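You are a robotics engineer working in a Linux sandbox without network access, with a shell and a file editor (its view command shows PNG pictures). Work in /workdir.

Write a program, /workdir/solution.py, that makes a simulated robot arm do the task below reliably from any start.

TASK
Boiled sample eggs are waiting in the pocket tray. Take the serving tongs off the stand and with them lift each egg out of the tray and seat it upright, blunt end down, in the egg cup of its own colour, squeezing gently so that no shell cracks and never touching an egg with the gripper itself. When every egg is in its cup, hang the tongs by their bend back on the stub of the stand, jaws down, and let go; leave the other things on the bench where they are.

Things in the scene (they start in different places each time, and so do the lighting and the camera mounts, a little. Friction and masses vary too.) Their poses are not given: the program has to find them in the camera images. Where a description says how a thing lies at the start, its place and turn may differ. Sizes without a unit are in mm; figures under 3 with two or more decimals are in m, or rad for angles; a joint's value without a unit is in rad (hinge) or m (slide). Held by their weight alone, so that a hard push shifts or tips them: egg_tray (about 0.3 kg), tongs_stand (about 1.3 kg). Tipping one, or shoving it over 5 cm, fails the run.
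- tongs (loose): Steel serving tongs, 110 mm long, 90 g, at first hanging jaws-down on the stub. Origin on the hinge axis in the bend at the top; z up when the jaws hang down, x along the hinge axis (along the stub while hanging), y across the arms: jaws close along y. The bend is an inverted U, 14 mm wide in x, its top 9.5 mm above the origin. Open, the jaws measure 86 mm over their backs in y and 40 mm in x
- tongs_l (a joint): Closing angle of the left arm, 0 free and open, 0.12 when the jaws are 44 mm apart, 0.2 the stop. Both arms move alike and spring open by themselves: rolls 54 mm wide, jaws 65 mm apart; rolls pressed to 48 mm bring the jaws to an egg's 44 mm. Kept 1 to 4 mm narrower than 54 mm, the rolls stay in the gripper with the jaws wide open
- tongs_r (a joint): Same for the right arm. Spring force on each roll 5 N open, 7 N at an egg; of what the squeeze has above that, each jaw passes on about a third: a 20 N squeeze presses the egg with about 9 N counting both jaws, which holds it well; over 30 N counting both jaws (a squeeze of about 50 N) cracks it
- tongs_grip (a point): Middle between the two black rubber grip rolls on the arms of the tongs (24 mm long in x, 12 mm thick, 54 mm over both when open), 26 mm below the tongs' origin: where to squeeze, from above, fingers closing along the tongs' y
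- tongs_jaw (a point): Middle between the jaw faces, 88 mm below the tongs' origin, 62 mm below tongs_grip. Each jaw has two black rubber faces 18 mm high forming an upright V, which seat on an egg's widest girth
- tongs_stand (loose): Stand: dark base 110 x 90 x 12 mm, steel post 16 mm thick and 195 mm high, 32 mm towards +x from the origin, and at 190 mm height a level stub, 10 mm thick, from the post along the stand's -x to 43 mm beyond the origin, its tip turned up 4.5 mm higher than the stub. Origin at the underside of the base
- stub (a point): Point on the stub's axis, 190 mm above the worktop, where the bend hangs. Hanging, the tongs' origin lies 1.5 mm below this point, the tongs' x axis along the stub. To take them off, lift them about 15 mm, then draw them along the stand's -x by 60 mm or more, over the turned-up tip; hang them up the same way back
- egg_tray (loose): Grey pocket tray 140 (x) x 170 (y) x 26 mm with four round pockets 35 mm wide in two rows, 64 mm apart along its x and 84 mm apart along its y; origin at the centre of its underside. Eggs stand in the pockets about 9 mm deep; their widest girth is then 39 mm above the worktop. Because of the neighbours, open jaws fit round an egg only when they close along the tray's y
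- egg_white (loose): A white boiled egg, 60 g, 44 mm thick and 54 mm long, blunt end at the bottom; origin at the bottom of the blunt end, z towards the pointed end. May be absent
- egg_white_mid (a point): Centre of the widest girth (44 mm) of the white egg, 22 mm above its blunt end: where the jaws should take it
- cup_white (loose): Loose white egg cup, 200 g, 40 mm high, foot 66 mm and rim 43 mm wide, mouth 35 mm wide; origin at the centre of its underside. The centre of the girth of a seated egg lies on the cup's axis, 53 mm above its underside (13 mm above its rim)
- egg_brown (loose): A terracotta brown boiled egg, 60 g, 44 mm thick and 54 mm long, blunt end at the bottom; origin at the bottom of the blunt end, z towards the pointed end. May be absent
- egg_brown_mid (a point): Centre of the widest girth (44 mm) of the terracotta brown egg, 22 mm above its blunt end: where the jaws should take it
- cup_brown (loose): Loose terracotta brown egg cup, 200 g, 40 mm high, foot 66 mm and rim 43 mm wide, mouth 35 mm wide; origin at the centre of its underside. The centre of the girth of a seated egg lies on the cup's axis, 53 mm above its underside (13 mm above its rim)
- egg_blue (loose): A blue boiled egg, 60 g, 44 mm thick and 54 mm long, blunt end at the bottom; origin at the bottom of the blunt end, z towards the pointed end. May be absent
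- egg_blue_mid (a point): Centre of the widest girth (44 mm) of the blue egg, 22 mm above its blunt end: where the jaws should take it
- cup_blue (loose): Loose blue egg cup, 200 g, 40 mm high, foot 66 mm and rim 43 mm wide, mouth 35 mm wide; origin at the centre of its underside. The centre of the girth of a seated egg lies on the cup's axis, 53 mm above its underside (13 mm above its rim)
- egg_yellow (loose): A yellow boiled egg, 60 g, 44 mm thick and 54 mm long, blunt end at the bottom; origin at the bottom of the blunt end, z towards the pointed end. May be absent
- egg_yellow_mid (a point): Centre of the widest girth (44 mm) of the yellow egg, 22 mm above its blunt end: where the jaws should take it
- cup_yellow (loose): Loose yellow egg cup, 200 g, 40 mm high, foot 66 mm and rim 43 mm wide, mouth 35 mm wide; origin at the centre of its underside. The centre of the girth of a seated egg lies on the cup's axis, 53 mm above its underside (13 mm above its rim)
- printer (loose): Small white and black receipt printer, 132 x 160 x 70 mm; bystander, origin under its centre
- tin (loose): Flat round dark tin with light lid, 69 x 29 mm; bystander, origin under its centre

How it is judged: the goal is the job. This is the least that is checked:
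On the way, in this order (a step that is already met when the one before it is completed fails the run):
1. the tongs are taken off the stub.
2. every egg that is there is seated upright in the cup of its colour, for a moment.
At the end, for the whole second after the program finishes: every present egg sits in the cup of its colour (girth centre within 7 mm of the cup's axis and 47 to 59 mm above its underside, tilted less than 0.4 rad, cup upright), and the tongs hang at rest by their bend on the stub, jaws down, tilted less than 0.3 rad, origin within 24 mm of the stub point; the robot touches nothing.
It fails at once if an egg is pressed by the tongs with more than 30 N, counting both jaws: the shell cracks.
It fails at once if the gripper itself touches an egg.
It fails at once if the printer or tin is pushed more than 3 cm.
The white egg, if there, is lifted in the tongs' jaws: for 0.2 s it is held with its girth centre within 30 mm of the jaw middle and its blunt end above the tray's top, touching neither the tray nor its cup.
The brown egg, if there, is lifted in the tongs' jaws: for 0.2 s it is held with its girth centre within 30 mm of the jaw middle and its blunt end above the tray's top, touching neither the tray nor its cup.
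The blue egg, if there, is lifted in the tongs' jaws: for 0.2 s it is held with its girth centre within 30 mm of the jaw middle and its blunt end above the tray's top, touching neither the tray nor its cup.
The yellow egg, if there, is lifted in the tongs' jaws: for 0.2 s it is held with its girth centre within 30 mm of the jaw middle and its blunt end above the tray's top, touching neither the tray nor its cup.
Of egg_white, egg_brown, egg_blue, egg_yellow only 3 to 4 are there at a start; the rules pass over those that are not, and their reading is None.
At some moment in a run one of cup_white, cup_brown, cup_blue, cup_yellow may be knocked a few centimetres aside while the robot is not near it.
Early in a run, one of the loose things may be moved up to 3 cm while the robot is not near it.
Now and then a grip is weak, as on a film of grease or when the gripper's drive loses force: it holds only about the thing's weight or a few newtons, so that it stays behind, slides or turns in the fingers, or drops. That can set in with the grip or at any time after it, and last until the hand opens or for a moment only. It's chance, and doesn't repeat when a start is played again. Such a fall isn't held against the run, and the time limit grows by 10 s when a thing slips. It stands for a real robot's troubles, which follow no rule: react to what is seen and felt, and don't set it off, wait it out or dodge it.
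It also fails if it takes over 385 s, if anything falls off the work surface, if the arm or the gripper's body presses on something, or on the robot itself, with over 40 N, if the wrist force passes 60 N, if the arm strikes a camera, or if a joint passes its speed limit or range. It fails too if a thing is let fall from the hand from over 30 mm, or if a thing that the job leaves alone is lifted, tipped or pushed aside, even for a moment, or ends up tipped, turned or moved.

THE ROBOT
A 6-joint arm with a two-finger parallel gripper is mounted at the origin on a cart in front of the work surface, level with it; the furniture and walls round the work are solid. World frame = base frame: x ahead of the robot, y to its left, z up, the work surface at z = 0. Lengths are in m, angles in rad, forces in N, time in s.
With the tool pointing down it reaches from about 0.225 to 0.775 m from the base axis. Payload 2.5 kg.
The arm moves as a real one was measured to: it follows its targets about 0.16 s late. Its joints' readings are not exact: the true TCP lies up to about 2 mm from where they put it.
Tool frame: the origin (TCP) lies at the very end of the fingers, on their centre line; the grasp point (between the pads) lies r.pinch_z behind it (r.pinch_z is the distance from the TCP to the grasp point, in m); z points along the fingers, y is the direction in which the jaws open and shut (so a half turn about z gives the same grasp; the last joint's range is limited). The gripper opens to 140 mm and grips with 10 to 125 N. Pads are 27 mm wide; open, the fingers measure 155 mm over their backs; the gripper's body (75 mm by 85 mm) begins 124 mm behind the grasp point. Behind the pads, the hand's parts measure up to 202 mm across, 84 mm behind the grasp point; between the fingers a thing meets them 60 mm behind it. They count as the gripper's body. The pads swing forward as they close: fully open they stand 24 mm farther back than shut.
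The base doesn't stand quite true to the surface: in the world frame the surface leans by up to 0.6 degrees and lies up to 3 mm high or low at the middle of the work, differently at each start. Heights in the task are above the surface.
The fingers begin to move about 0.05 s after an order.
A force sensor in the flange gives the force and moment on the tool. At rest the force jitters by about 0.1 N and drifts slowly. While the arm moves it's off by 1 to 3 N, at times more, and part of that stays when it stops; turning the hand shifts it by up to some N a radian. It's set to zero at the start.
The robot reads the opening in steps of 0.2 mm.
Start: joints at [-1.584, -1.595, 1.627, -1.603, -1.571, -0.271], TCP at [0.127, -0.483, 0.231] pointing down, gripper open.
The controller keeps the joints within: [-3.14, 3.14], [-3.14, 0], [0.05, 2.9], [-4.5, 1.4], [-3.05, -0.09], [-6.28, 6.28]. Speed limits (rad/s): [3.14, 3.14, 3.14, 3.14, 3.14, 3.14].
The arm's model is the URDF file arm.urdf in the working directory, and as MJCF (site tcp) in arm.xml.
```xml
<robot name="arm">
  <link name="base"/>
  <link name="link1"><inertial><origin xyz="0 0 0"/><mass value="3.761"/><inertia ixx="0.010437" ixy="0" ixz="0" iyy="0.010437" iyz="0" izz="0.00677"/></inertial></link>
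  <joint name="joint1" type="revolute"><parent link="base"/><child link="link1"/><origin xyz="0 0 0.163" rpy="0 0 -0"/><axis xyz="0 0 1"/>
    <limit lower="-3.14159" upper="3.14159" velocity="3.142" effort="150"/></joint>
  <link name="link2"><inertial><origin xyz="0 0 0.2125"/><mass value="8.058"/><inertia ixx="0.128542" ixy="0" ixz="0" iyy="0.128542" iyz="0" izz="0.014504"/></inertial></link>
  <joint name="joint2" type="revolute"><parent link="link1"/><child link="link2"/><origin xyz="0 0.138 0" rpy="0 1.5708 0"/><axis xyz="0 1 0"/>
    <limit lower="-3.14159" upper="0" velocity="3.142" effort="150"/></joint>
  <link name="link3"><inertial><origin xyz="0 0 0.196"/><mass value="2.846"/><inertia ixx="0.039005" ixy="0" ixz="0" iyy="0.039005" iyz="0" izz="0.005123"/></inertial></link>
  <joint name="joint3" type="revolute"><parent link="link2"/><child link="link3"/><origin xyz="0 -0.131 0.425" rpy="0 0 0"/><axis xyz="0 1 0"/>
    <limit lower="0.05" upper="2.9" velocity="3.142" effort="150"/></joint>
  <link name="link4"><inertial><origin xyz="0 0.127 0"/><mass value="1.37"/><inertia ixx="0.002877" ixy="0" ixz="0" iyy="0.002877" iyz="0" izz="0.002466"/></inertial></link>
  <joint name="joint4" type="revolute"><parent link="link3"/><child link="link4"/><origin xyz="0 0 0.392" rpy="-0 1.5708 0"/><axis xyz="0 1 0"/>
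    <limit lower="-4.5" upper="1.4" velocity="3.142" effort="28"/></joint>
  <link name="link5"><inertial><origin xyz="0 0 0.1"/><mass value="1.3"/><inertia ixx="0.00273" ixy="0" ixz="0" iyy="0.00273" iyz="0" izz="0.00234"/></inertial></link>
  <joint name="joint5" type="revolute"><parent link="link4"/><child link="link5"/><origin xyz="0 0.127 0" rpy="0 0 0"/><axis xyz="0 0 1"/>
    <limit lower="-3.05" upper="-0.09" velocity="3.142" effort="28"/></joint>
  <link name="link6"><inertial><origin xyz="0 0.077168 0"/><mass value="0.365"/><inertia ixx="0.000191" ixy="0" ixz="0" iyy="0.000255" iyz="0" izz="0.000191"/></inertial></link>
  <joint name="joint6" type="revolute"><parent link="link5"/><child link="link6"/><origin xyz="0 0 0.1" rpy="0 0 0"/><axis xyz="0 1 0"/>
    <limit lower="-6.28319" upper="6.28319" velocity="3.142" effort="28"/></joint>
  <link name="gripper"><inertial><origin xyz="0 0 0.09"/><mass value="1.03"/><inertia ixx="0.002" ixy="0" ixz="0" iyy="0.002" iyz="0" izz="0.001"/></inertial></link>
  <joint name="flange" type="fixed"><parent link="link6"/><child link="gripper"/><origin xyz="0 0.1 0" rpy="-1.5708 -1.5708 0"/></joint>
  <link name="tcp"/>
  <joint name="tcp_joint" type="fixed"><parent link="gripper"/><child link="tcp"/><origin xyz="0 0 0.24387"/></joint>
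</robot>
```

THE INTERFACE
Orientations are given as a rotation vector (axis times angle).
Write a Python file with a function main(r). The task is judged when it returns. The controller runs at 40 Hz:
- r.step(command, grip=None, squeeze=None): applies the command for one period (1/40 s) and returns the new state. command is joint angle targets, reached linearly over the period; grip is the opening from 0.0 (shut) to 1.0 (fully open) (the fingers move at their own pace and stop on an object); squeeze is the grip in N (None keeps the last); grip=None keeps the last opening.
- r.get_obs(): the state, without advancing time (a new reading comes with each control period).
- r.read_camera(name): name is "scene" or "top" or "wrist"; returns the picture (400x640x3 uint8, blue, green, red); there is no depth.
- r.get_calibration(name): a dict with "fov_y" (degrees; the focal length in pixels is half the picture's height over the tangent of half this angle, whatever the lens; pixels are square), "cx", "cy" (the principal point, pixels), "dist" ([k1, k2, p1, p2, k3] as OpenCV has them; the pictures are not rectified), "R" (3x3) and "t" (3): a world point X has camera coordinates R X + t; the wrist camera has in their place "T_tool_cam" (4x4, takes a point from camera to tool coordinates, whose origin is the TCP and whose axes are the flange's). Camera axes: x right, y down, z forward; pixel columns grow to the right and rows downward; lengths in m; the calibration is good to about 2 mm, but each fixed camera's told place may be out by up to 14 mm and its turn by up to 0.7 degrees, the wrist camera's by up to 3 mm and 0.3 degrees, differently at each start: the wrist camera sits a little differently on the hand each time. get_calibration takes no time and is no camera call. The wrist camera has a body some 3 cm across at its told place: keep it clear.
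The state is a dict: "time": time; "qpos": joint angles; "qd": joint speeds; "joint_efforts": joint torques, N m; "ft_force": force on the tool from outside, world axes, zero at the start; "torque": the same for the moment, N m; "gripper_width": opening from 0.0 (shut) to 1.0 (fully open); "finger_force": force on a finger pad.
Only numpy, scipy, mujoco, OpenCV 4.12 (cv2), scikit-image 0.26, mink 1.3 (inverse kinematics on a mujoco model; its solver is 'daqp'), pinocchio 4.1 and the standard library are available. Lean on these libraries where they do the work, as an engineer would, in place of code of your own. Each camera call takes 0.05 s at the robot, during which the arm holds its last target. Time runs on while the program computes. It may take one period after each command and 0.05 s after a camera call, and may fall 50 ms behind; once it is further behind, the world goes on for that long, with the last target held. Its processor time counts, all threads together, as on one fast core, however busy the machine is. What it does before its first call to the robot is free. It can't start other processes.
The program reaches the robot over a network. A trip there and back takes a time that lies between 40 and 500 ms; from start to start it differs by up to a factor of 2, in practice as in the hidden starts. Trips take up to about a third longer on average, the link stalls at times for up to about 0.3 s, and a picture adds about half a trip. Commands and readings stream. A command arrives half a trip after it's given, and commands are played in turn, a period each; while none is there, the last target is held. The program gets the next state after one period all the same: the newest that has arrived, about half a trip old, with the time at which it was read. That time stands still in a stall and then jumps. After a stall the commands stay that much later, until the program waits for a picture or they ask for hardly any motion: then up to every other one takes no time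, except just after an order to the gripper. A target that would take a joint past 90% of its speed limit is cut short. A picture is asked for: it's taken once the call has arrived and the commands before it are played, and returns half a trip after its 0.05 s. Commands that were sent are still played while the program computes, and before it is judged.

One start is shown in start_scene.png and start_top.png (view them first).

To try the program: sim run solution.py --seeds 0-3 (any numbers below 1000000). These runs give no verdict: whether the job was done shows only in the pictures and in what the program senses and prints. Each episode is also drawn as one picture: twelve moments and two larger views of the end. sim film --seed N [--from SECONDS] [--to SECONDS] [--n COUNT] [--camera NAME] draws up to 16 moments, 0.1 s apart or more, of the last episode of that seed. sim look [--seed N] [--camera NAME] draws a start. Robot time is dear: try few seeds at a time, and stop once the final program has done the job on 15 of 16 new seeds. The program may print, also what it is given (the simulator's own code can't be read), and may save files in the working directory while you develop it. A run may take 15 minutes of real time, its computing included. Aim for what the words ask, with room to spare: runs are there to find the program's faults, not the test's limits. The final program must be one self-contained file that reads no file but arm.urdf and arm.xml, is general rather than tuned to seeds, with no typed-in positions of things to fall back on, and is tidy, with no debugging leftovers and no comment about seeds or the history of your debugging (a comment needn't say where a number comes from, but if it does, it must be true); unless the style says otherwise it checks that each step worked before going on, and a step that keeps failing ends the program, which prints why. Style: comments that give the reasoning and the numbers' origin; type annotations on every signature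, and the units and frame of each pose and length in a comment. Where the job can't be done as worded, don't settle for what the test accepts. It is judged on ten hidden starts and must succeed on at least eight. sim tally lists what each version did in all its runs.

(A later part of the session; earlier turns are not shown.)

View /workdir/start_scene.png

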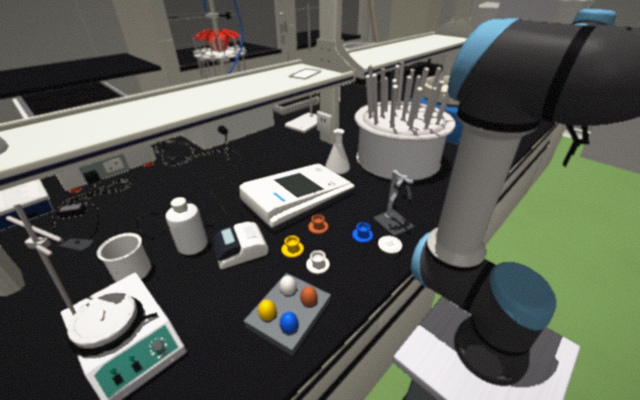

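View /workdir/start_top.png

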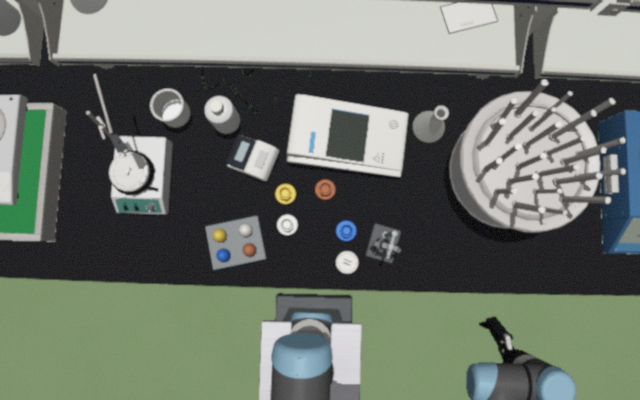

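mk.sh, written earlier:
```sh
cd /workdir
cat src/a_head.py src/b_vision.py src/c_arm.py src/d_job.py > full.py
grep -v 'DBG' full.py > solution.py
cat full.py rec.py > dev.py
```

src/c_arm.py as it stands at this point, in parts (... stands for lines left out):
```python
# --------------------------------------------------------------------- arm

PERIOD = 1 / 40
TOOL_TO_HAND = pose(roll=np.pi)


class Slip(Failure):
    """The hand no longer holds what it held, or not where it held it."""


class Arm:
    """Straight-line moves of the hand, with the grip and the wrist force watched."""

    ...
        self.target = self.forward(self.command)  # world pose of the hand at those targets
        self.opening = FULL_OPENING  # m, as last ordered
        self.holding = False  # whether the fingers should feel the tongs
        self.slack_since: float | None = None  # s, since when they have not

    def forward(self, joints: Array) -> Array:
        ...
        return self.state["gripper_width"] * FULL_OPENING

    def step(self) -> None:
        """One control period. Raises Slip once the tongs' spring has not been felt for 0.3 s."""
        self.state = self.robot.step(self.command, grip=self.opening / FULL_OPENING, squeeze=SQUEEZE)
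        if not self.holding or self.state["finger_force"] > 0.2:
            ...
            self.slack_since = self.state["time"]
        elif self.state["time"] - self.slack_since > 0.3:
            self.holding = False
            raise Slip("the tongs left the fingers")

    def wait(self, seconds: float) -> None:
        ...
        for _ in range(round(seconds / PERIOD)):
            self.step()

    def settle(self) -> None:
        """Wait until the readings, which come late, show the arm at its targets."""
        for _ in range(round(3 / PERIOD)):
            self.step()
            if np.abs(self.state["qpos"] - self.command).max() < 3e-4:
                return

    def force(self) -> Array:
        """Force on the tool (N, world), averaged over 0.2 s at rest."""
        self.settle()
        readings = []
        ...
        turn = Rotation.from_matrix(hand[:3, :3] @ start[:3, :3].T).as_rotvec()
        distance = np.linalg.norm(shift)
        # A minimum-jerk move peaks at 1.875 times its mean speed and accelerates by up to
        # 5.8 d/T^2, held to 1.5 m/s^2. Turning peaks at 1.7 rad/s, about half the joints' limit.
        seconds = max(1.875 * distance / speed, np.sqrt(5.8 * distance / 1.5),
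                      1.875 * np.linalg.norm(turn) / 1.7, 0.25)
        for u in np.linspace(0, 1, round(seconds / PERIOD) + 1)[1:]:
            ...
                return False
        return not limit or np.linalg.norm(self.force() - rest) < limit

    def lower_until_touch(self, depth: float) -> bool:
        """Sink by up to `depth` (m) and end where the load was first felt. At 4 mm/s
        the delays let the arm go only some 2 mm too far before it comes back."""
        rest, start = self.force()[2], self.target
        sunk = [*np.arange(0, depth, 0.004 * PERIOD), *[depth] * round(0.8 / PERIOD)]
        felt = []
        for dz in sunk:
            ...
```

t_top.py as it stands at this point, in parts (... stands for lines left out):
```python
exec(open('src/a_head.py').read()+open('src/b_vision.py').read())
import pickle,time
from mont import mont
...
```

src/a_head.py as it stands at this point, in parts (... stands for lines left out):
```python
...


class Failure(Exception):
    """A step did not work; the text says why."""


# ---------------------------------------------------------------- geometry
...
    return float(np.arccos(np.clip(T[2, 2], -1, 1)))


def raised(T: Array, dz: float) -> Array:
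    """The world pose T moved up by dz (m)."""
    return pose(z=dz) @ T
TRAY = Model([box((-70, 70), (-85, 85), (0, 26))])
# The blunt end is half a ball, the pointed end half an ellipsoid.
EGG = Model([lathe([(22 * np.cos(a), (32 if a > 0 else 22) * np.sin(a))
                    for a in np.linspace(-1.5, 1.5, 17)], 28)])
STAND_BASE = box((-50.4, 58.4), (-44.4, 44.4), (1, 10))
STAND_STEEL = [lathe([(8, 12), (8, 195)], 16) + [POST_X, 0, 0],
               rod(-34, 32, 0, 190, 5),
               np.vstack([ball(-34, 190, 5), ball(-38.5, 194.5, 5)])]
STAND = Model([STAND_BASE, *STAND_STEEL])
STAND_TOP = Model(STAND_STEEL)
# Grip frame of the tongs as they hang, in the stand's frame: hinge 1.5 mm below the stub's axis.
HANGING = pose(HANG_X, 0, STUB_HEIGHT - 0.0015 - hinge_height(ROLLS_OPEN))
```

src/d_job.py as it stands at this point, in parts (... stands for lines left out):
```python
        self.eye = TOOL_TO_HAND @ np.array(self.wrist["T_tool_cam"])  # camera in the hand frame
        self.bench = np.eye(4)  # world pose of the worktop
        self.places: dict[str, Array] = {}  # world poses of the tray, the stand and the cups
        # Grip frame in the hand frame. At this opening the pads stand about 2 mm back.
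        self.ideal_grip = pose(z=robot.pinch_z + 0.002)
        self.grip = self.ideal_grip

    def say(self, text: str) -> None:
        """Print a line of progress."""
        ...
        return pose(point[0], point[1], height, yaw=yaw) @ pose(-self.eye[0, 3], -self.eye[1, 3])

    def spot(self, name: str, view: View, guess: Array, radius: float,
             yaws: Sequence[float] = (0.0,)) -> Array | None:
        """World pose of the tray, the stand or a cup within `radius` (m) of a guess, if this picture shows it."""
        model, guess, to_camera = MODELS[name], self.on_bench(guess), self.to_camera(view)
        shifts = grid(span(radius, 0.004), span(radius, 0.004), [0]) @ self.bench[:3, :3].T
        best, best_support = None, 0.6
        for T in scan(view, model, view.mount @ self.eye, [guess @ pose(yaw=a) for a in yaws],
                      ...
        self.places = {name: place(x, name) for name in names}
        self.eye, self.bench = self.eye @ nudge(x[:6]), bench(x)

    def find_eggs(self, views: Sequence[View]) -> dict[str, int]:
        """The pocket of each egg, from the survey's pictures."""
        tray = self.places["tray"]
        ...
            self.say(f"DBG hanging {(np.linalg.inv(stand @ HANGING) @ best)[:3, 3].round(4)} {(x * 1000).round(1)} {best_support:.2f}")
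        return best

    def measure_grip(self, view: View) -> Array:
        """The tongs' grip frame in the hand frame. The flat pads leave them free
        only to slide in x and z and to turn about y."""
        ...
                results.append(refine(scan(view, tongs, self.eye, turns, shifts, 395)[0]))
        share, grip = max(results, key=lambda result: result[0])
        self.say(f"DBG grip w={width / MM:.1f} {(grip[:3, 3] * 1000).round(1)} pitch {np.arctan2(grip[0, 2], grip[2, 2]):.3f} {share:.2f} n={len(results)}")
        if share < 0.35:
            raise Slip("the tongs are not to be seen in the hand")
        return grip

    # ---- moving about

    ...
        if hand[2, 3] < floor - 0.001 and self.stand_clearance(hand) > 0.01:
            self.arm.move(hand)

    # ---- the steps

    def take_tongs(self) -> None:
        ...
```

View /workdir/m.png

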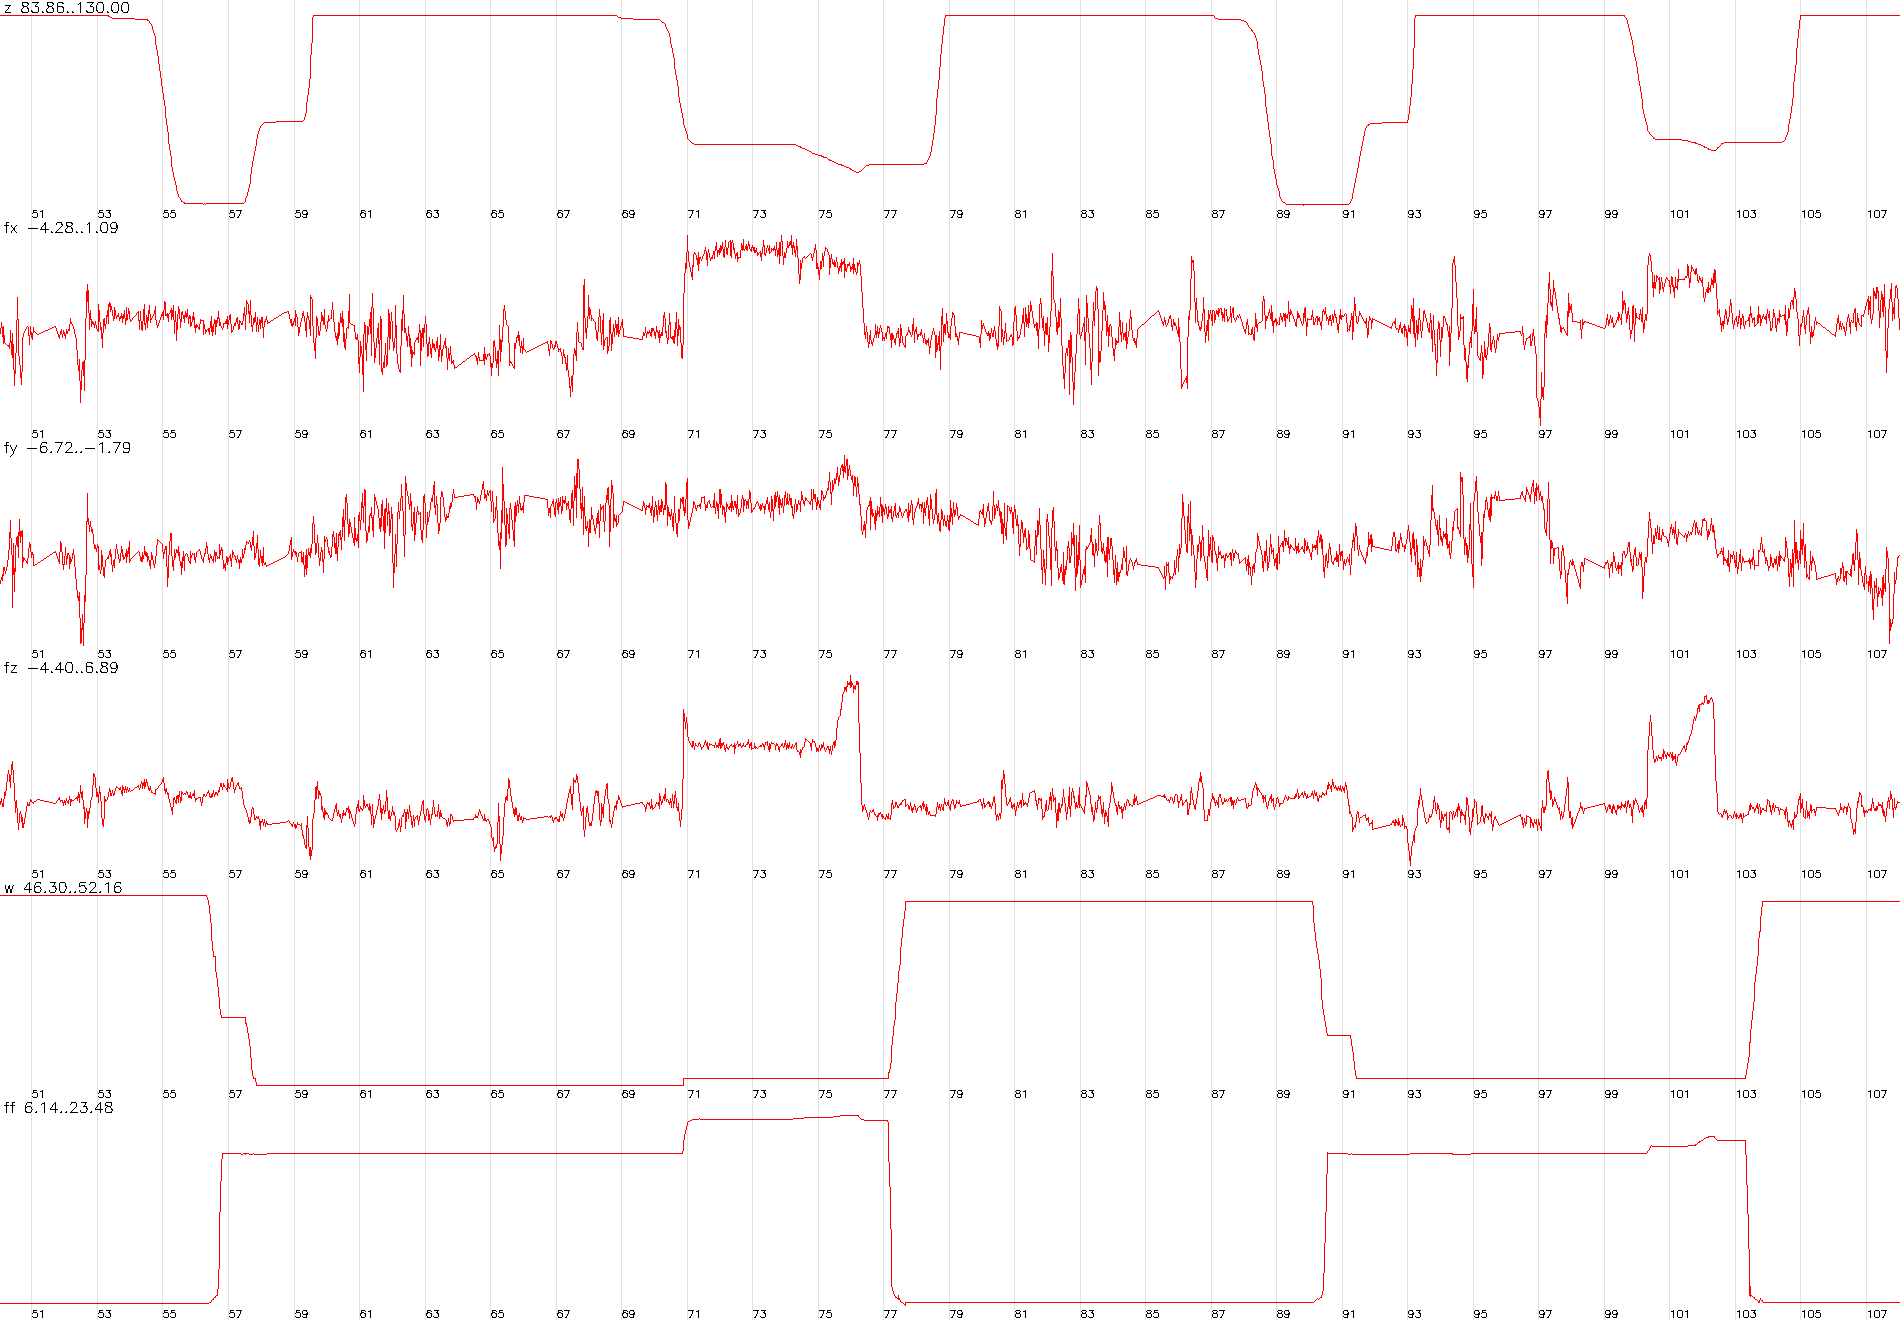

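```bash
cd /workdir; python - <<'E'
s=open('src/c_arm.py').read()
a=s.index("    def settle"); b=s.index("    def force(")
s=s[:a]+'''    def settle(self) -> None:
        """Wait until the readings, which come late, show the arm at its targets.
        Under a load it stays a little short of them, so after 1 s near will do."""
        for count in range(round(3 / PERIOD)):
            self.step()
            if np.abs(self.state["qpos"] - self.command).max() < (3e-4 if count * PERIOD < 1 else 2e-3):
                return

'''+s[b:]
s=s.replace('''        self.slack_since: float''','''        self.acceleration = 1.5  # m/s^2, the most a move may ask for
        self.slack_since: float''').replace("np.sqrt(5.8 * distance / 1.5)","np.sqrt(5.8 * distance / self.acceleration)").replace("5.8 d/T^2, held to 1.5 m/s^2. Turning","5.8 d/T^2. Turning")
s=s.replace('''    def lower_until_touch(self, depth: float) -> bool:
        """Sink by up to `depth` (m) and end where the load was first felt. At 4 mm/s
        the delays let the arm go only some 2 mm too far before it comes back."""
        rest, start = self.force()[2], self.target
''','''    def lower_until_touch(self, depth: float) -> bool:
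        """Sink by up to `depth` (m) and end where a load was first felt, if one was. At
        4 mm/s the delays let the arm go only some 2 mm too far before it comes back."""
        rest, start = self.force()[2], self.target
''')
open('src/c_arm.py','w').write(s)

s=open('src/a_head.py').read()
s=s.replace("for a in np.linspace(-1.5, 1.5, 17)], 28)])","for a in np.linspace(-1.5, 1.5, 17)], 28)], on_black=False)")
s=s.replace("STAND_TOP = Model(STAND_STEEL)\n","")
s=s.replace('''def raised(''','''def lean_of(T: Array) -> float:
    """Angle (rad) by which a pose's z axis leans towards its parent's +x."""
    return float(np.arctan2(T[0, 2], T[2, 2]))


def raised(''')
open('src/a_head.py','w').write(s)

s=open('src/d_job.py').read()
s=s.replace('''        # Grip frame in the hand frame. At this opening the pads stand about 2 mm back.
        self.ideal_grip = pose(z=robot.pinch_z + 0.002)
        self.grip = self.ideal_grip
''','''        # Grip frames in the hand frame. The rolls sit 2 mm below the pads' middle: with
        # the pads' ends over 21 mm past the rolls, these would press on the splayed arms.
        self.ideal_grip = pose(z=robot.pinch_z - 0.002)
        self.first_grip = self.grip = self.ideal_grip  # as gripped, and as last seen
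        self.slipped = False  # whether the tongs have moved in the fingers since they were gripped
''')
a=s.index("    def find_eggs"); b=s.index("    def measure_grip")
s=s[:a]+'''    def find_eggs(self, views: Sequence[View]) -> dict[str, list[int]]:
        """The pockets in which each egg may be, the likeliest first, from the survey's pictures."""
        tray = self.places["tray"]
        patches = [[patch(view, apply(self.to_camera(view) @ tray, (x, y, GIRTH_IN_TRAY + 0.01)), 0.012)
                    for view in views if self.well_in_view(view, tray)] for x, y in POCKETS]
        eggs = {}
        for colour in COLOURS[1:]:
            shares = [np.median([colour_masks(p)[colour].mean() for p in pocket]) for pocket in patches]
            if max(shares) > 0.5:
                eggs[colour] = [int(np.argmax(shares))]
        if len(eggs) < 2:
            raise Failure("fewer than three eggs are to be seen in the tray")
        # In bright light the white egg looks much like an empty pocket, so the jaws will feel for it.
        others = [i for i in range(len(POCKETS)) if [i] not in eggs.values()]
        eggs["white"] = sorted(others, key=lambda i: -np.mean([p[..., 2].mean() for p in patches[i]]))
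        return eggs

    def fit_stand(self, views: Sequence[View]) -> bool:
        """Measure the stand in these pictures; False if they do not show it."""
        stand = self.spot("stand", views[-1], self.places["stand"], 0.04, span(0.28, 0.07))
        if stand is None:
            return False
        model = STAND if self.arm.holding else STAND.behind(tongs_model(ROLLS_OPEN).moved(HANGING).light)
        x, supports = fit([Sighting(view, model, lambda x, view=view: self.to_camera(view) @ stand @ nudge(x),
                                    self.last_row) for view in views], [0.005, 0.005, 0.002, 0.005, 0.005, 0.05])
        self.say(f"DBG stand {(x * 1000).round(1)} {np.round(supports, 2)}")
        self.places["stand"] = stand @ nudge(x)
        return min(supports) > 0.55

    def hanging_tongs(self) -> Array | None:
        """World pose of the tongs' grip frame if they hang on the stub. The stand is
        seen from either side, where the stub shows against the black bench."""
        for _ in range(TRIES):
            stand, views = self.places["stand"], []
            for side in (0.07, -0.07):
                self.travel(self.viewpoint(apply(stand, (0, side, 0)), OVER_STAND - 0.04, yaw_of(stand)))
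                views.append(self.look())
            if self.fit_stand(views):
                break
        else:
            raise Failure("cannot find the stand")
        stand, tongs = self.places["stand"], tongs_model(ROLLS_OPEN)
        along = grid(span(0.024, 0.002), [0], [0]) @ stand[:3, :3].T
        best, best_support = None, 0.5
        for view in views:
            T = scan(view, tongs, view.mount @ self.eye, [stand @ HANGING], along, FINGER_ROW, 2)[0]
            model = tongs.behind([apply(np.linalg.inv(T) @ stand, part) for part in STAND_STEEL])
            x, supports = fit([Sighting(v, model, lambda x, v=v: self.to_camera(v) @ T @ nudge(x), FINGER_ROW)
                               for v in views], [0.004, 0.002, 0.001, 0.03, 0.03, 0.1], (4, 3, 2))
            self.say(f"DBG hanging {(np.linalg.inv(stand @ HANGING) @ T @ nudge(x))[:3, 3].round(4)} {(x * 1000).round(1)} {np.round(supports, 2)}")
            if np.mean(supports) > best_support:
                best, best_support = T @ nudge(x), np.mean(supports)
        return best

    def fit_egg(self, views: Sequence[View], guess: Array, spread: float) -> tuple[Array, float]:
        """World pose of an egg whose girth lies within about `spread` (m) of a guess's, and the fit's support."""
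        best, best_support = guess, -1.0
        leans = [pose()] + [pose(pitch=pitch, yaw=yaw) for pitch in (0.7, 1.5) for yaw in np.arange(6) * np.pi / 3]
        for T in (guess @ lean for lean in leans):
            x, supports = fit([Sighting(view, EGG, lambda x, view=view: self.to_camera(view) @ T @ nudge(np.r_[x, 0]),
                                        self.last_row) for view in views], [spread] * 3 + [0.3, 0.3])
            if np.mean(supports) > best_support + 0.03:
                best, best_support = T @ nudge(np.r_[x, 0]), np.mean(supports)
            if best_support > 0.85:
                break
        return best, best_support

    def egg_in_cup(self, colour: str) -> Array | None:
        """World pose of the egg in its cup, or None if the cup is empty. Seen from
        the side at about 25 degrees, the egg's top stands out beyond the cup's foot."""
        for turn in (0, np.pi, -np.pi / 2):
            cup = self.places[colour]
            side = np.sign(cup[1, 3] - self.places["stand"][1, 3]) * np.cos(turn)
            point = cup[:3, 3] + (0.1 * np.sin(turn), 0.17 * side, 0)
            self.travel(self.viewpoint(point, self.carry_height, 0.0))
            view = self.look()
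            self.check_grip(view)
            seat = pose(z=GIRTH_IN_CUP)
            cup = self.spot(colour, view, cup, 0.08, blinds=EGG.moved(seat).light)
            if cup is None:
                continue
            self.places[colour] = cup
            if colour_share(view, apply(self.to_camera(view) @ cup @ seat, (0, 0, 0.008)), 0.018, colour) < 0.8:
                continue
            egg, share = self.fit_egg([view], cup @ seat, 0.0003)
            self.say(f"DBG egg {colour} tilt {tilt_of(egg):.2f} {share:.2f} {(np.linalg.inv(cup @ seat) @ egg)[:3, 3].round(4)}")
            if share > 0.55:
                return egg
        return None

'''+s[b:]
s=s.replace('''             yaws: Sequence[float] = (0.0,)) -> Array | None:
        """World pose of the tray, the stand or a cup within `radius` (m) of a guess, if this picture shows it."""
        model, guess, to_camera = MODELS[name], self.on_bench(guess), self.to_camera(view)
''','''             yaws: Sequence[float] = (0.0,), blinds: Sequence[Array] = ()) -> Array | None:
        """World pose of the tray, the stand or a cup within `radius` (m) of a guess, if this picture shows it."""
        model, guess, to_camera = MODELS[name].behind(list(blinds)), self.on_bench(guess), self.to_camera(view)
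''')
s=s.replace('''        if share < 0.35:
            raise Slip("the tongs are not to be seen in the hand")
        return grip
''','''        if share < 0.45:
            raise Failure("the fingers feel the tongs, but the camera cannot make them out")
        return grip

    def check_grip(self, view: View) -> bool:
        """Follow the tongs in the hand. True if they have moved since the last look."""
        if not self.arm.holding:
            return False
        ends = np.array([(0, 0, 0.026), (0, 0, -JAW_DROP)])  # hinge and jaws, grip frame
        before, self.grip = self.grip, self.measure_grip(view)
        # The measurement repeats to about 1 mm, whether the jaws are open or shut.
        recent, total = (np.linalg.norm(apply(self.grip, ends) - apply(T, ends), axis=1).max()
                         for T in (before, self.first_grip))
        if total > 0.003 and not self.slipped:
            self.say(f"the tongs have slipped by {total / MM:.0f} mm")
            self.slipped, self.arm.acceleration = True, GENTLE
        return recent > 0.003
''')
a=s.index("    # ---- the steps"); 
s=s[:a]+'''    # ---- the tongs

    def let_go(self) -> None:
        """Open the fingers, slowly at first so that the tongs do not snap open, and rise clear."""
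        self.arm.holding, self.slipped, self.arm.acceleration = False, False, BRISK
        self.grip = self.ideal_grip
        if self.arm.opening < ROLLS_OPEN:
            self.arm.set_opening(ROLLS_OPEN + 0.004, 0.02)
        self.arm.set_opening(FREE_FINGERS)
        self.arm.move(self.arm.target @ pose(z=0.075), 0.15)

    def take_tongs(self) -> None:
        """Grip the hanging tongs by their rolls and draw them off the stub."""
        hanging = self.hanging_tongs()
        if hanging is None:
            raise Failure("the tongs are not on the stub")
        hand = pose(*hanging[:3, 3], yaw=yaw_of(self.places["stand"])) @ np.linalg.inv(self.ideal_grip)
        self.arm.move(raised(hand, 0.075))
        try:
            if not self.arm.move(hand, 0.1, limit=8):
                raise Setback("the fingers met something on the way down to the tongs")
            self.arm.set_opening(ROLLS_OPEN + 0.004)
            self.arm.set_opening(OPEN_JAWS, 0.02)
            if self.arm.state["finger_force"] < 1:
                raise Setback("the fingers do not feel the tongs' spring")
            self.arm.holding = True
            self.first_grip = self.grip = self.measure_grip(self.look())
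            # In two stages, so that tongs which stay behind are seen while still between the pads.
            for share in (0.5, 1.0):
                self.arm.move(raised(hand, share * UNHOOK_LIFT), 0.04)
                if self.check_grip(self.look()) or self.slipped:
                    self.arm.move(raised(hand, max(self.first_grip[2, 3] - self.grip[2, 3], 0)), 0.03)
                    raise Setback("the tongs slid in the fingers as they were lifted")
        except Setback:
            self.let_go()
            raise
        if not self.arm.move(self.arm.target @ pose(-UNHOOK_DRAW), 0.08, limit=6):
            self.arm.move(raised(hand, UNHOOK_LIFT), 0.05)
            self.arm.lower_until_touch(UNHOOK_LIFT)
            self.let_go()
            raise Setback("the tongs caught on the stub")
        self.check_grip(self.look())
        self.say("tongs taken")

    def hang_tongs(self) -> None:
        """Thread the tongs on the stub, lower them on to it and let go."""
        self.arm.set_opening(OPEN_JAWS, 0.012)

        def hung(dx: float, dz: float) -> Array:
            """World pose of the hand with the tongs' hinge dx along the stub and dz above where
            it hangs (m). Tongs that sit askew are threaded so, and swing straight when let go."""
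            skew = lean_of(self.grip) - np.clip(lean_of(self.grip), -0.5, 0.5)
            hinge = self.places["stand"] @ HANGING @ pose(dx, 0, hinge_height(ROLLS_OPEN) + dz, pitch=skew)
            return hinge @ np.linalg.inv(self.grip @ pose(z=hinge_height(OPEN_JAWS)))

        # From here the whole stand shows above the jaws, even if it has been pushed 30 mm nearer.
        self.travel(hung(-0.115, UNHOOK_LIFT + 0.01))
        view = self.look()
        self.check_grip(view)
        if not self.fit_stand([view]):
            raise Setback("cannot make out the stand")
        self.arm.move(hung(-0.06, UNHOOK_LIFT), 0.15)
        if not self.arm.move(hung(0, UNHOOK_LIFT), 0.08, limit=5):
            self.arm.move(hung(-UNHOOK_DRAW, UNHOOK_LIFT), 0.08)
            raise Setback("the tongs caught on the stub")
        self.arm.move(hung(0, 0.005), 0.05)
        # With a weak grip the stub pushes the tongs up unfelt, but it shows that it bears them.
        if not self.arm.lower_until_touch(0.011) and not self.check_grip(self.look()):
            self.arm.move(hung(0, UNHOOK_LIFT), 0.05)
            self.arm.move(hung(-UNHOOK_DRAW, UNHOOK_LIFT), 0.08)
            raise Setback("the stub does not bear the tongs")
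        self.say(f"DBG hang touch {(self.arm.target[2, 3] - hung(0, 0)[2, 3]) / MM:.1f}")
        self.let_go()
        self.say("tongs let go on the stub")

    def ready_tongs(self) -> None:
        """Have the tongs in a sound grip. One that has slipped is renewed by way of the stub."""
        for _ in range(TRIES):
            if self.arm.holding and self.slipped:
                self.persist("hanging the tongs up", self.hang_tongs)
            if not self.arm.holding:
                self.persist("taking the tongs", self.take_tongs)
            if not self.slipped:
                return
        raise Failure("the tongs keep slipping")

    # ---- the eggs

    @property
    def has_egg(self) -> bool:
        """Whether the shut jaws have stopped on an egg: the empty tongs only push back with some 8 N."""
        return self.arm.width > SHUT_JAWS + 0.001 and self.arm.state["finger_force"] > 0.65 * SQUEEZE

    def open_jaws(self, jaws: Array) -> None:
        """Open the jaws, which are at the given world pose, and draw them off the egg along their own axis."""
        self.arm.settle()
        self.arm.set_opening(OPEN_JAWS, 0.012)
        self.arm.move(pose(*0.05 * jaws[:3, 2]) @ self.arm.target, 0.1)

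    def pick_egg(self, egg: Array, yaw: float, pitch: float) -> Array | None:
        """Close the jaws on the egg at this world pose, at the given heading and lean (rad), and
        lift it. Returns the egg's pose in the jaws' frame, or None if they closed on nothing."""
        jaws = pose(*egg[:3, 3], pitch=pitch, yaw=yaw) @ pose(z=GRIP_HIGH)
        hand = jaws @ np.linalg.inv(self.jaws)
        above = jaws @ pose(z=0.05) @ np.linalg.inv(self.jaws)
        self.travel(raised(above, self.carry_height - above[2, 3]))
        self.arm.move(above)
        self.check_grip(self.look())
        if self.slipped:
            raise Setback("the grip on the tongs is not sound")
        if not self.arm.move(hand, 0.07, limit=6):
            self.arm.move(above, 0.1)
            raise Setback("the jaws met something on the way down to the egg")
        self.arm.set_opening(SHUT_JAWS, 0.012)
        self.say(f"DBG closed {self.arm.width / MM:.1f} {self.arm.state['finger_force']:.1f}")
        if self.arm.width < SHUT_JAWS + 0.001:
            self.open_jaws(jaws)
            return None
        # A short lift first: if the grip will not bear the egg's weight, the egg is still in its place.
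        if self.has_egg:
            self.arm.move(raised(hand, 0.006), 0.03)
            self.check_grip(self.look())
        if self.slipped or not self.has_egg:
            self.slipped, self.arm.acceleration = True, GENTLE
            self.arm.move(hand, 0.03)
            self.open_jaws(jaws)
            raise Setback("the grip is too weak to lift the egg")
        return np.linalg.inv(jaws) @ egg

    def cup_yaw(self, view: View, cup: Array, pitch: float) -> float:
        """The heading (rad) at a cup that keeps the hand off the stand and the jaws over bare bench."""
        backs = grid((-0.018, 0, 0.018), (-0.052, -0.043, 0.043, 0.052), [0.03])
        bench_level = np.percentile(view.level[:JAW_ROW], 40)
        costs = {}
        for yaw in span(np.pi / 2, np.pi / 12):
            under = view.sample(view.pixels(apply(self.to_camera(view) @ pose(*cup[:3, 3], yaw=yaw), backs))[None], True)
            clearance = self.stand_clearance(pose(*cup[:2, 3], GIRTH_IN_CUP, pitch=pitch, yaw=yaw))
            costs[yaw] = 200 * max(0.025 - clearance, 0) + 2 * np.mean(under > bench_level + 0.7) + 0.2 * abs(yaw)
        return min(costs, key=costs.get)

    def seat_egg(self, colour: str, held: Array) -> None:
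        """Lower the egg (pose `held` in the jaws' frame) into its cup until the cup bears it, and open the jaws."""
        pitch = float(np.clip(-lean_of(held), -CUP_LEAN, CUP_LEAN))
        for _ in range(TRIES):
            view = self.locate(colour)
            self.check_grip(view)
            cup = self.places[colour]
            jaws = pose(*apply(cup, (0, 0, GIRTH_IN_CUP)), pitch=pitch,
                        yaw=self.cup_yaw(view, cup, pitch)) @ pose(*-held[:3, 3])
            self.travel(raised(jaws, 0.06) @ np.linalg.inv(self.jaws))
            self.arm.move(raised(jaws, 0.04) @ np.linalg.inv(self.jaws))
            view = self.look()
            self.check_grip(view)
            if not self.has_egg:
                self.slipped = True
                self.open_jaws(jaws)
                raise Setback(f"the {colour} egg fell out of the jaws")
            # The far side of the cup's foot shows beyond the egg; it may have been knocked since the last look.
            self.say(f"DBG foot {support(Sighting(view, CUP, lambda x: self.to_camera(view) @ cup, JAW_ROW), np.zeros(0)):.2f}")
            x, (share,) = fit([Sighting(view, CUP, lambda x: self.to_camera(view) @ cup @ pose(*x), JAW_ROW)], [0.003, 0.003], (3, 2))
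            self.say(f"DBG foot {x * 1000} {share:.2f}")
            if share > 0.4 and np.linalg.norm(x) < 0.002 or abs(pitch) > 0.1:
                break
        else:
            raise Failure(f"the {colour} cup is not where it was just seen")
        self.arm.move(raised(jaws, 0.006) @ np.linalg.inv(self.jaws), 0.06)
        if not self.arm.lower_until_touch(0.011):
            self.say("the cup's support was not felt")
        self.say(f"DBG seat yaw {yaw_of(jaws):.2f} touch {((self.arm.target @ self.jaws)[2, 3] - jaws[2, 3]) / MM:.1f}")
        self.open_jaws(jaws)

    def fetch_from_tray(self, colour: str) -> Array | None:
        """Lift the egg from its pocket. Returns its pose in the jaws' frame, or None if it is not there."""
        while self.pockets[colour]:
            self.check_grip(self.locate("tray", yaw_of(self.places["tray"])))
            tray = self.places["tray"]
            held = self.pick_egg(tray @ pose(*POCKETS[self.pockets[colour][0]], GIRTH_IN_TRAY), yaw_of(tray), 0.0)
            if held is not None:
                self.pockets[colour] = []
                return held
            self.pockets[colour].pop(0)
        return None

    def serve(self, colour: str) -> None:
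        """Get one egg upright into its cup, from wherever it is by now."""
        if colour in self.lifted:
            egg = self.egg_in_cup(colour)
            if egg is not None and tilt_of(egg) < UPRIGHT:
                return
            self.ready_tongs()
            if egg is None:
                raise Failure(f"the {colour} egg is not in its cup")
            # Take it at a lean and set it down at the opposite lean.
            yaw = np.arctan(egg[1, 2] / egg[0, 2])
            lean = lean_of(pose(yaw=-yaw) @ egg)
            held = self.pick_egg(egg, yaw, float(np.clip(lean / 2, -CUP_LEAN, CUP_LEAN)))
            if held is None:
                raise Setback(f"the jaws missed the {colour} egg")
        else:
            self.ready_tongs()
            held = self.fetch_from_tray(colour)
            if held is None and colour == "white" and len(self.pockets) == len(COLOURS):
                self.say("there is no white egg")
                return
            if held is None:
                raise Failure(f"the {colour} egg is not in its pocket")
        self.lifted.add(colour)
        self.seat_egg(colour, held)
        egg = self.egg_in_cup(colour)
        if egg is None or tilt_of(egg) > UPRIGHT:
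            raise Setback(f"the {colour} egg does not sit upright in its cup")
        self.say(f"{colour} egg seated, tilted {tilt_of(egg):.2f} rad")

    # ---- the whole task

    def persist(self, what: str, step: Callable[[], None], tries: int = TRIES) -> None:
        """Do a step, starting it again after a setback."""
        for _ in range(tries):
            try:
                return step()
            except Setback as setback:
                self.say(f"{what}: {setback}")
                if not self.arm.holding and self.arm.opening < FREE_FINGERS:
                    self.let_go()
        raise Failure(f"{what} failed {tries} times")

    def put_tongs_away(self) -> None:
        """Hang the tongs up for good and see that they hang."""
        if self.arm.holding:
            self.hang_tongs()
        hanging = self.hanging_tongs()
        if hanging is None:
            raise Failure("the tongs are not on the stub")

    def run(self) -> None:
        """The whole task."""
        self.pockets = self.find_eggs(self.survey())
        for colour in self.pockets:
            self.persist(f"serving the {colour} egg", lambda: self.serve(colour), 5)
        self.persist("putting the tongs away", self.put_tongs_away)
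        self.say("done: the eggs are in their cups and the tongs hang on the stub")


def main(r: Any) -> None:
    """Do the task, or print why it could not be done."""
    job = Job(r)
    try:
        job.run()
    except Failure as failure:
        job.say(f"stopped: {failure}")
'''
s=s.replace("TRIES = 3\n","""UPRIGHT = 0.25  # rad: an egg tilted more than this is set straight
CUP_LEAN = 0.33  # rad: leaning further, a corner of the jaws would sink to the cup's rim
TRIES = 3
""")
s=s.replace('''        self.slipped = False  #''','''        self.pockets: dict[str, list[int]] = {}  # where in the tray each egg may still be
        self.lifted: set[str] = set()  # the eggs that have left the tray
        self.slipped = False  #''')
open('src/d_job.py','w').write(s)
s=open('src/c_arm.py').read()
s=s.replace('''class Slip(Failure):
    """The hand no longer holds what it held, or not where it held it."""


''','').replace("raise Slip(","raise Setback(").replace("Raises Slip","Raises Setback")
s=s.replace("self.acceleration = 1.5 ","self.acceleration = BRISK ").replace("TOOL_TO_HAND = pose(roll=np.pi)\n","TOOL_TO_HAND = pose(roll=np.pi)\nBRISK, GENTLE = 1.5, 0.5  # m/s^2: with a sound grip, and with one that has slipped\n")
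open('src/c_arm.py','w').write(s)
s=open('src/a_head.py').read()
s=s.replace('''    """A step did not work; the text says why."""
''','''    """The task cannot go on; the text says why."""


class Setback(Failure):
    """A step did not work, but is worth another try."""
''')
open('src/a_head.py','w').write(s)
E
sh mk.sh; time sim run dev.py --seeds 4,6,7,8 > o1.txt; grep -v "DBG grip" o1.txt; grep "DBG grip" o1.txt | awk '{print $(NF-1)}' | sort | head -3
```

```text
seed 4: ran (166.12 s, 1.89 s of it while the program computed)
  peaks (forces smoothed over 0.04 s; joint_speed as a share of its limit): {'wrist_N': 5.84, 'joint_speed': 0.63}
  printed:
      28.9 s  DBG calib [-1.7  0.4  0.1  1.7  3.3 -6.   0.4 -1.6  0.5] [0.81 0.99 0.66 1.   1.   0.97 0.74 1.   0.99 0.94 0.98 1.   0.92 0.85
     1.   0.94 1.   1.   0.96 1.   0.73 1.   1.   1.   0.96 0.72 1.  ]
      35.8 s  DBG stand [-0.  -0.5 -0.2 -2.6  0.3  4.5] [0.99 0.97]
      35.8 s  DBG hanging [0.     0.0001 0.0007] [0.  0.1 0.7 4.  7.9 2.6] [0.81 0.83]
      35.8 s  DBG hanging [0.     0.0001 0.0007] [0.  0.1 0.7 4.  7.9 2.6] [0.81 0.83]
      49.6 s  tongs taken
      62.4 s  DBG closed 46.5 19.9
      70.0 s  DBG foot 1.00
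      70.0 s  DBG foot [-0.3425004   0.40474505] 1.00
      74.4 s  DBG seat yaw -0.00 touch 1.3
      79.8 s  DBG egg brown tilt 0.08 1.00 [ 0.0002  0.0005 -0.0002]
      79.8 s  brown egg seated, tilted 0.08 rad
      88.9 s  DBG closed 46.5 19.9
      96.2 s  DBG foot 1.00
      96.2 s  DBG foot [-0.02260652  0.35399468] 1.00
     100.2 s  DBG seat yaw -0.00 touch 2.4
     106.1 s  DBG egg blue tilt 0.06 0.95 [ 0.0002  0.0004 -0.0002]
     106.1 s  blue egg seated, tilted 0.06 rad
     114.3 s  DBG closed 46.5 19.9
     123.3 s  DBG foot 1.00
     123.3 s  DBG foot [0.45595548 0.33401378] 1.00
     127.0 s  DBG seat yaw -0.00 touch 2.3
     132.5 s  DBG egg yellow tilt 0.04 0.98 [ 0.0002  0.0001 -0.0001]
     132.5 s  yellow egg seated, tilted 0.04 rad
     141.3 s  DBG closed 44.8 7.9
     143.4 s  there is no white egg
     149.7 s  DBG stand [-0.   0.1 -1.6 -0.2 -0.3  0.1] [0.99]
     156.8 s  DBG hang touch 1.0
     159.7 s  tongs let go on the stub
     164.4 s  DBG stand [ 0.  -0.4 -0.2 -2.   0.8  4. ] [0.97 0.95]
     164.4 s  DBG hanging [-0.0001 -0.0003  0.0003] [-0.1 -0.3  0.3 11.9  7.4  2.5] [0.8  0.83]
     164.4 s  DBG hanging [-0.0001 -0.0003  0.0003] [-0.1 -0.3  0.3 11.9  7.4  2.5] [0.8  0.83]
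     164.4 s  done: the eggs are in their cups and the tongs hang on the stub
    saved 21059_21363
seed 6: ran (156.97 s, 1.68 s of it while the program computed)
  peaks (forces smoothed over 0.04 s; joint_speed as a share of its limit): {'wrist_N': 5.6, 'joint_speed': 0.73}
  printed:
      27.0 s  DBG calib [-2.8 -1.2  0.8  0.4  4.5 -7.6  3.5 -0.2  4.9] [0.88 1.   0.94 0.98 1.   0.99 0.98 1.   0.99 1.   0.97 1.   0.07 1.
     0.74 0.97 0.01 0.08 0.87 0.02 0.1 ]
      33.6 s  DBG stand [-0.   0.1 -0.2  1.7 -1.   1.6] [0.98 0.94]
      33.6 s  DBG hanging [0.     0.     0.0005] [0.  0.  0.5 0.7 7.6 0.7] [0.79 0.84]
      33.6 s  DBG hanging [0.     0.     0.0005] [0.  0.  0.5 0.7 7.6 0.7] [0.79 0.84]
      47.0 s  tongs taken
      59.5 s  DBG closed 46.5 19.9
      67.7 s  DBG foot 1.00
      67.7 s  DBG foot [-0.22622995  0.31858147] 1.00
      71.9 s  DBG seat yaw -0.00 touch 1.6
      77.6 s  DBG egg brown tilt 0.05 0.97 [ 0.      0.0003 -0.0001]
      77.6 s  brown egg seated, tilted 0.05 rad
      86.1 s  DBG closed 46.5 19.9
      94.1 s  DBG foot 1.00
      94.1 s  DBG foot [-0.22801883  0.17575201] 1.00
      97.9 s  DBG seat yaw -0.00 touch 2.6
     103.8 s  DBG egg blue tilt 0.00 0.99 [ 0.0001  0.0002 -0.0001]
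     103.8 s  blue egg seated, tilted 0.00 rad
     112.8 s  DBG closed 46.5 19.9
     118.8 s  white has moved 43 mm
     124.2 s  DBG foot 1.00
     124.2 s  DBG foot [-0.06758343  0.67807584] 1.00
     128.5 s  DBG seat yaw -0.00 touch 0.7
     134.3 s  DBG egg white tilt 0.03 0.97 [ 0.0001  0.     -0.    ]
     134.3 s  white egg seated, tilted 0.03 rad
     140.2 s  DBG stand [-0.   0.1 -2.5 -0.2 -0.2  0.1] [0.99]
     147.4 s  DBG hang touch 1.4
     150.2 s  tongs let go on the stub
     155.2 s  DBG stand [-0.   0.1 -0.1  1.2 -0.6  2.2] [0.97 0.97]
     155.2 s  DBG hanging [0.0003 0.0001 0.0003] [ 0.3  0.1  0.3  0.7  7.7 10.8] [0.82 0.83]
     155.2 s  DBG hanging [0.0003 0.0001 0.0003] [ 0.3  0.1  0.3  0.7  7.7 10.8] [0.82 0.83]
     155.2 s  done: the eggs are in their cups and the tongs hang on the stub
    saved 21059_21352
seed 7: ran (138.95 s, 1.88 s of it while the program computed)
  peaks (forces smoothed over 0.04 s; joint_speed as a share of its limit): {'wrist_N': 5.42, 'joint_speed': 0.67}
  printed:
      22.7 s  DBG calib [-0.7 -0.2  0.3  3.3  1.8 -6.2  1.1  6.2 -7.2] [0.89 0.97 0.97 1.   0.77 1.   0.97 0.98 0.94 0.97 1.   0.98 0.98 1.
     1.   0.99 1.   0.81 1.   1.   1.   0.96 0.94 1.  ]
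      28.3 s  DBG stand [ 0.  -0.1 -0.4 -0.6 -2.   2.1] [0.98 0.98]
      28.3 s  DBG hanging [ 0.0001 -0.      0.0003] [ 0.1 -0.   0.3  0.8  6.8  1.7] [0.8  0.89]
      28.3 s  DBG hanging [ 0.0001 -0.      0.0003] [ 0.1 -0.   0.3  0.8  6.8  1.7] [0.8  0.89]
      39.4 s  tongs taken
      50.9 s  DBG closed 46.5 19.9
      57.7 s  DBG foot 1.00
      57.7 s  DBG foot [0.12380633 0.24838628] 1.00
      61.6 s  DBG seat yaw -0.00 touch 0.8
      66.7 s  DBG egg blue tilt 0.02 0.87 [ 0.0001  0.0006 -0.0003]
      66.7 s  blue egg seated, tilted 0.02 rad
      73.5 s  DBG closed 46.5 19.9
      83.5 s  DBG foot 1.00
      83.5 s  DBG foot [0.15906548 0.72747378] 1.00
      87.2 s  DBG seat yaw -0.26 touch 0.9
      92.3 s  DBG egg yellow tilt 0.04 0.85 [ 0.0001 -0.0006 -0.0003]
      92.3 s  yellow egg seated, tilted 0.04 rad
     104.9 s  DBG closed 46.5 19.9
     110.9 s  DBG foot 1.00
     110.9 s  DBG foot [0.05493761 0.17480608] 1.00
     114.6 s  DBG seat yaw -0.00 touch 1.3
     119.7 s  DBG egg white tilt 0.04 0.92 [ 0.0001  0.0004 -0.0002]
     119.7 s  white egg seated, tilted 0.04 rad
     124.6 s  DBG stand [-0.1  0.1 -2.2 -0.2 -0.2  0.3] [0.99]
     130.8 s  DBG hang touch 1.6
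     133.4 s  tongs let go on the stub
     137.4 s  DBG stand [ 0.1 -0.1 -0.6 -0.8 -1.9  2. ] [0.99 0.96]
     137.4 s  DBG hanging [ 0.0002 -0.0001  0.0003] [ 0.2 -0.1  0.3  5.6  6.5  4.8] [0.8  0.84]
     137.4 s  DBG hanging [ 0.0002 -0.0001  0.0003] [ 0.2 -0.1  0.3  5.6  6.5  4.8] [0.8  0.84]
     137.4 s  done: the eggs are in their cups and the tongs hang on the stub
    saved 21059_21320
seed 8: ran (163.82 s, 1.51 s of it while the program computed)
  peaks (forces smoothed over 0.04 s; joint_speed as a share of its limit): {'wrist_N': 5.41, 'joint_speed': 0.6}
  printed:
      22.7 s  DBG calib [  0.1  -1.4   0.    0.3  -0.2 -12.    0.4  -2.6   2.7] [0.84 0.98 0.98 0.9  0.99 1.   1.   1.   1.   1.   1.   1.   1.   0.04
     0.14]
      28.5 s  DBG stand [ 0.   0.3 -1.1  1.2 -2.7  3. ] [0.97 0.97]
      28.5 s  DBG hanging [0.0001 0.     0.0005] [0.1 0.  0.5 1.2 6.2 2.5] [0.83 0.85]
      28.5 s  DBG hanging [0.0001 0.     0.0005] [0.1 0.  0.5 1.2 6.2 2.5] [0.83 0.85]
      39.6 s  tongs taken
      52.0 s  DBG closed 46.5 19.9
      58.5 s  DBG foot 1.00
      58.5 s  DBG foot [-0.31922038  0.19270948] 1.00
      62.2 s  DBG seat yaw -0.00 touch 1.4
      67.6 s  DBG egg brown tilt 0.01 0.89 [-0.0001  0.0006 -0.0002]
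      67.6 s  brown egg seated, tilted 0.01 rad
      75.6 s  DBG closed 46.5 19.9
      84.5 s  DBG foot 1.00
      84.5 s  DBG foot [0.21821678 0.24103194] 1.00
      88.3 s  DBG seat yaw -0.00 touch 0.8
      93.8 s  DBG egg blue tilt 0.05 0.91 [ 0.0001  0.0006 -0.0003]
      93.8 s  blue egg seated, tilted 0.05 rad
     102.2 s  DBG closed 46.5 19.9
     106.6 s  yellow has moved 52 mm
     111.2 s  DBG foot 1.00
     111.2 s  DBG foot [-0.30028223  0.31603223] 1.00
     115.2 s  DBG seat yaw -0.00 touch 1.2
     120.7 s  DBG egg yellow tilt 0.00 0.96 [ 0.      0.0005 -0.0002]
     120.7 s  yellow egg seated, tilted 0.00 rad
     128.2 s  DBG closed 46.5 19.9
     136.1 s  DBG foot 0.95
     136.1 s  DBG foot [0.5256955 0.272443 ] 1.00
     140.1 s  DBG seat yaw -0.00 touch 0.5
     145.2 s  DBG egg white tilt 0.03 0.98 [ 0.0001  0.0002 -0.0001]
     145.2 s  white egg seated, tilted 0.03 rad
     149.4 s  DBG stand [-0.1  0.1 -2.8 -0.4 -0.4  0.4] [0.99]
     155.7 s  DBG hang touch 1.7
     158.0 s  tongs let go on the stub
     162.2 s  DBG stand [ 0.1  0.4 -1.2  1.3 -2.5  2.9] [0.98 0.95]
     162.2 s  DBG hanging [0.0005 0.     0.0006] [0.5 0.  0.6 1.  5.7 0.3] [0.83 0.83]
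     162.2 s  DBG hanging [0.0005 0.     0.0006] [0.5 0.  0.6 1.  5.7 0.3] [0.83 0.83]
     162.2 s  done: the eggs are in their cups and the tongs hang on the stub
    saved 21059_21382
seed 4 drawn, picture: /workdir/pics/film_12_4.png
seed 6 drawn, picture: /workdir/pics/film_12_6.png
seed 7 drawn, picture: /workdir/pics/film_12_7.png
seed 8 drawn, picture: /workdir/pics/film_12_8.png
4 run
0.68
0.69
0.69

real	4m21.979s
user	0m0.026s
sys	0m0.000s
```

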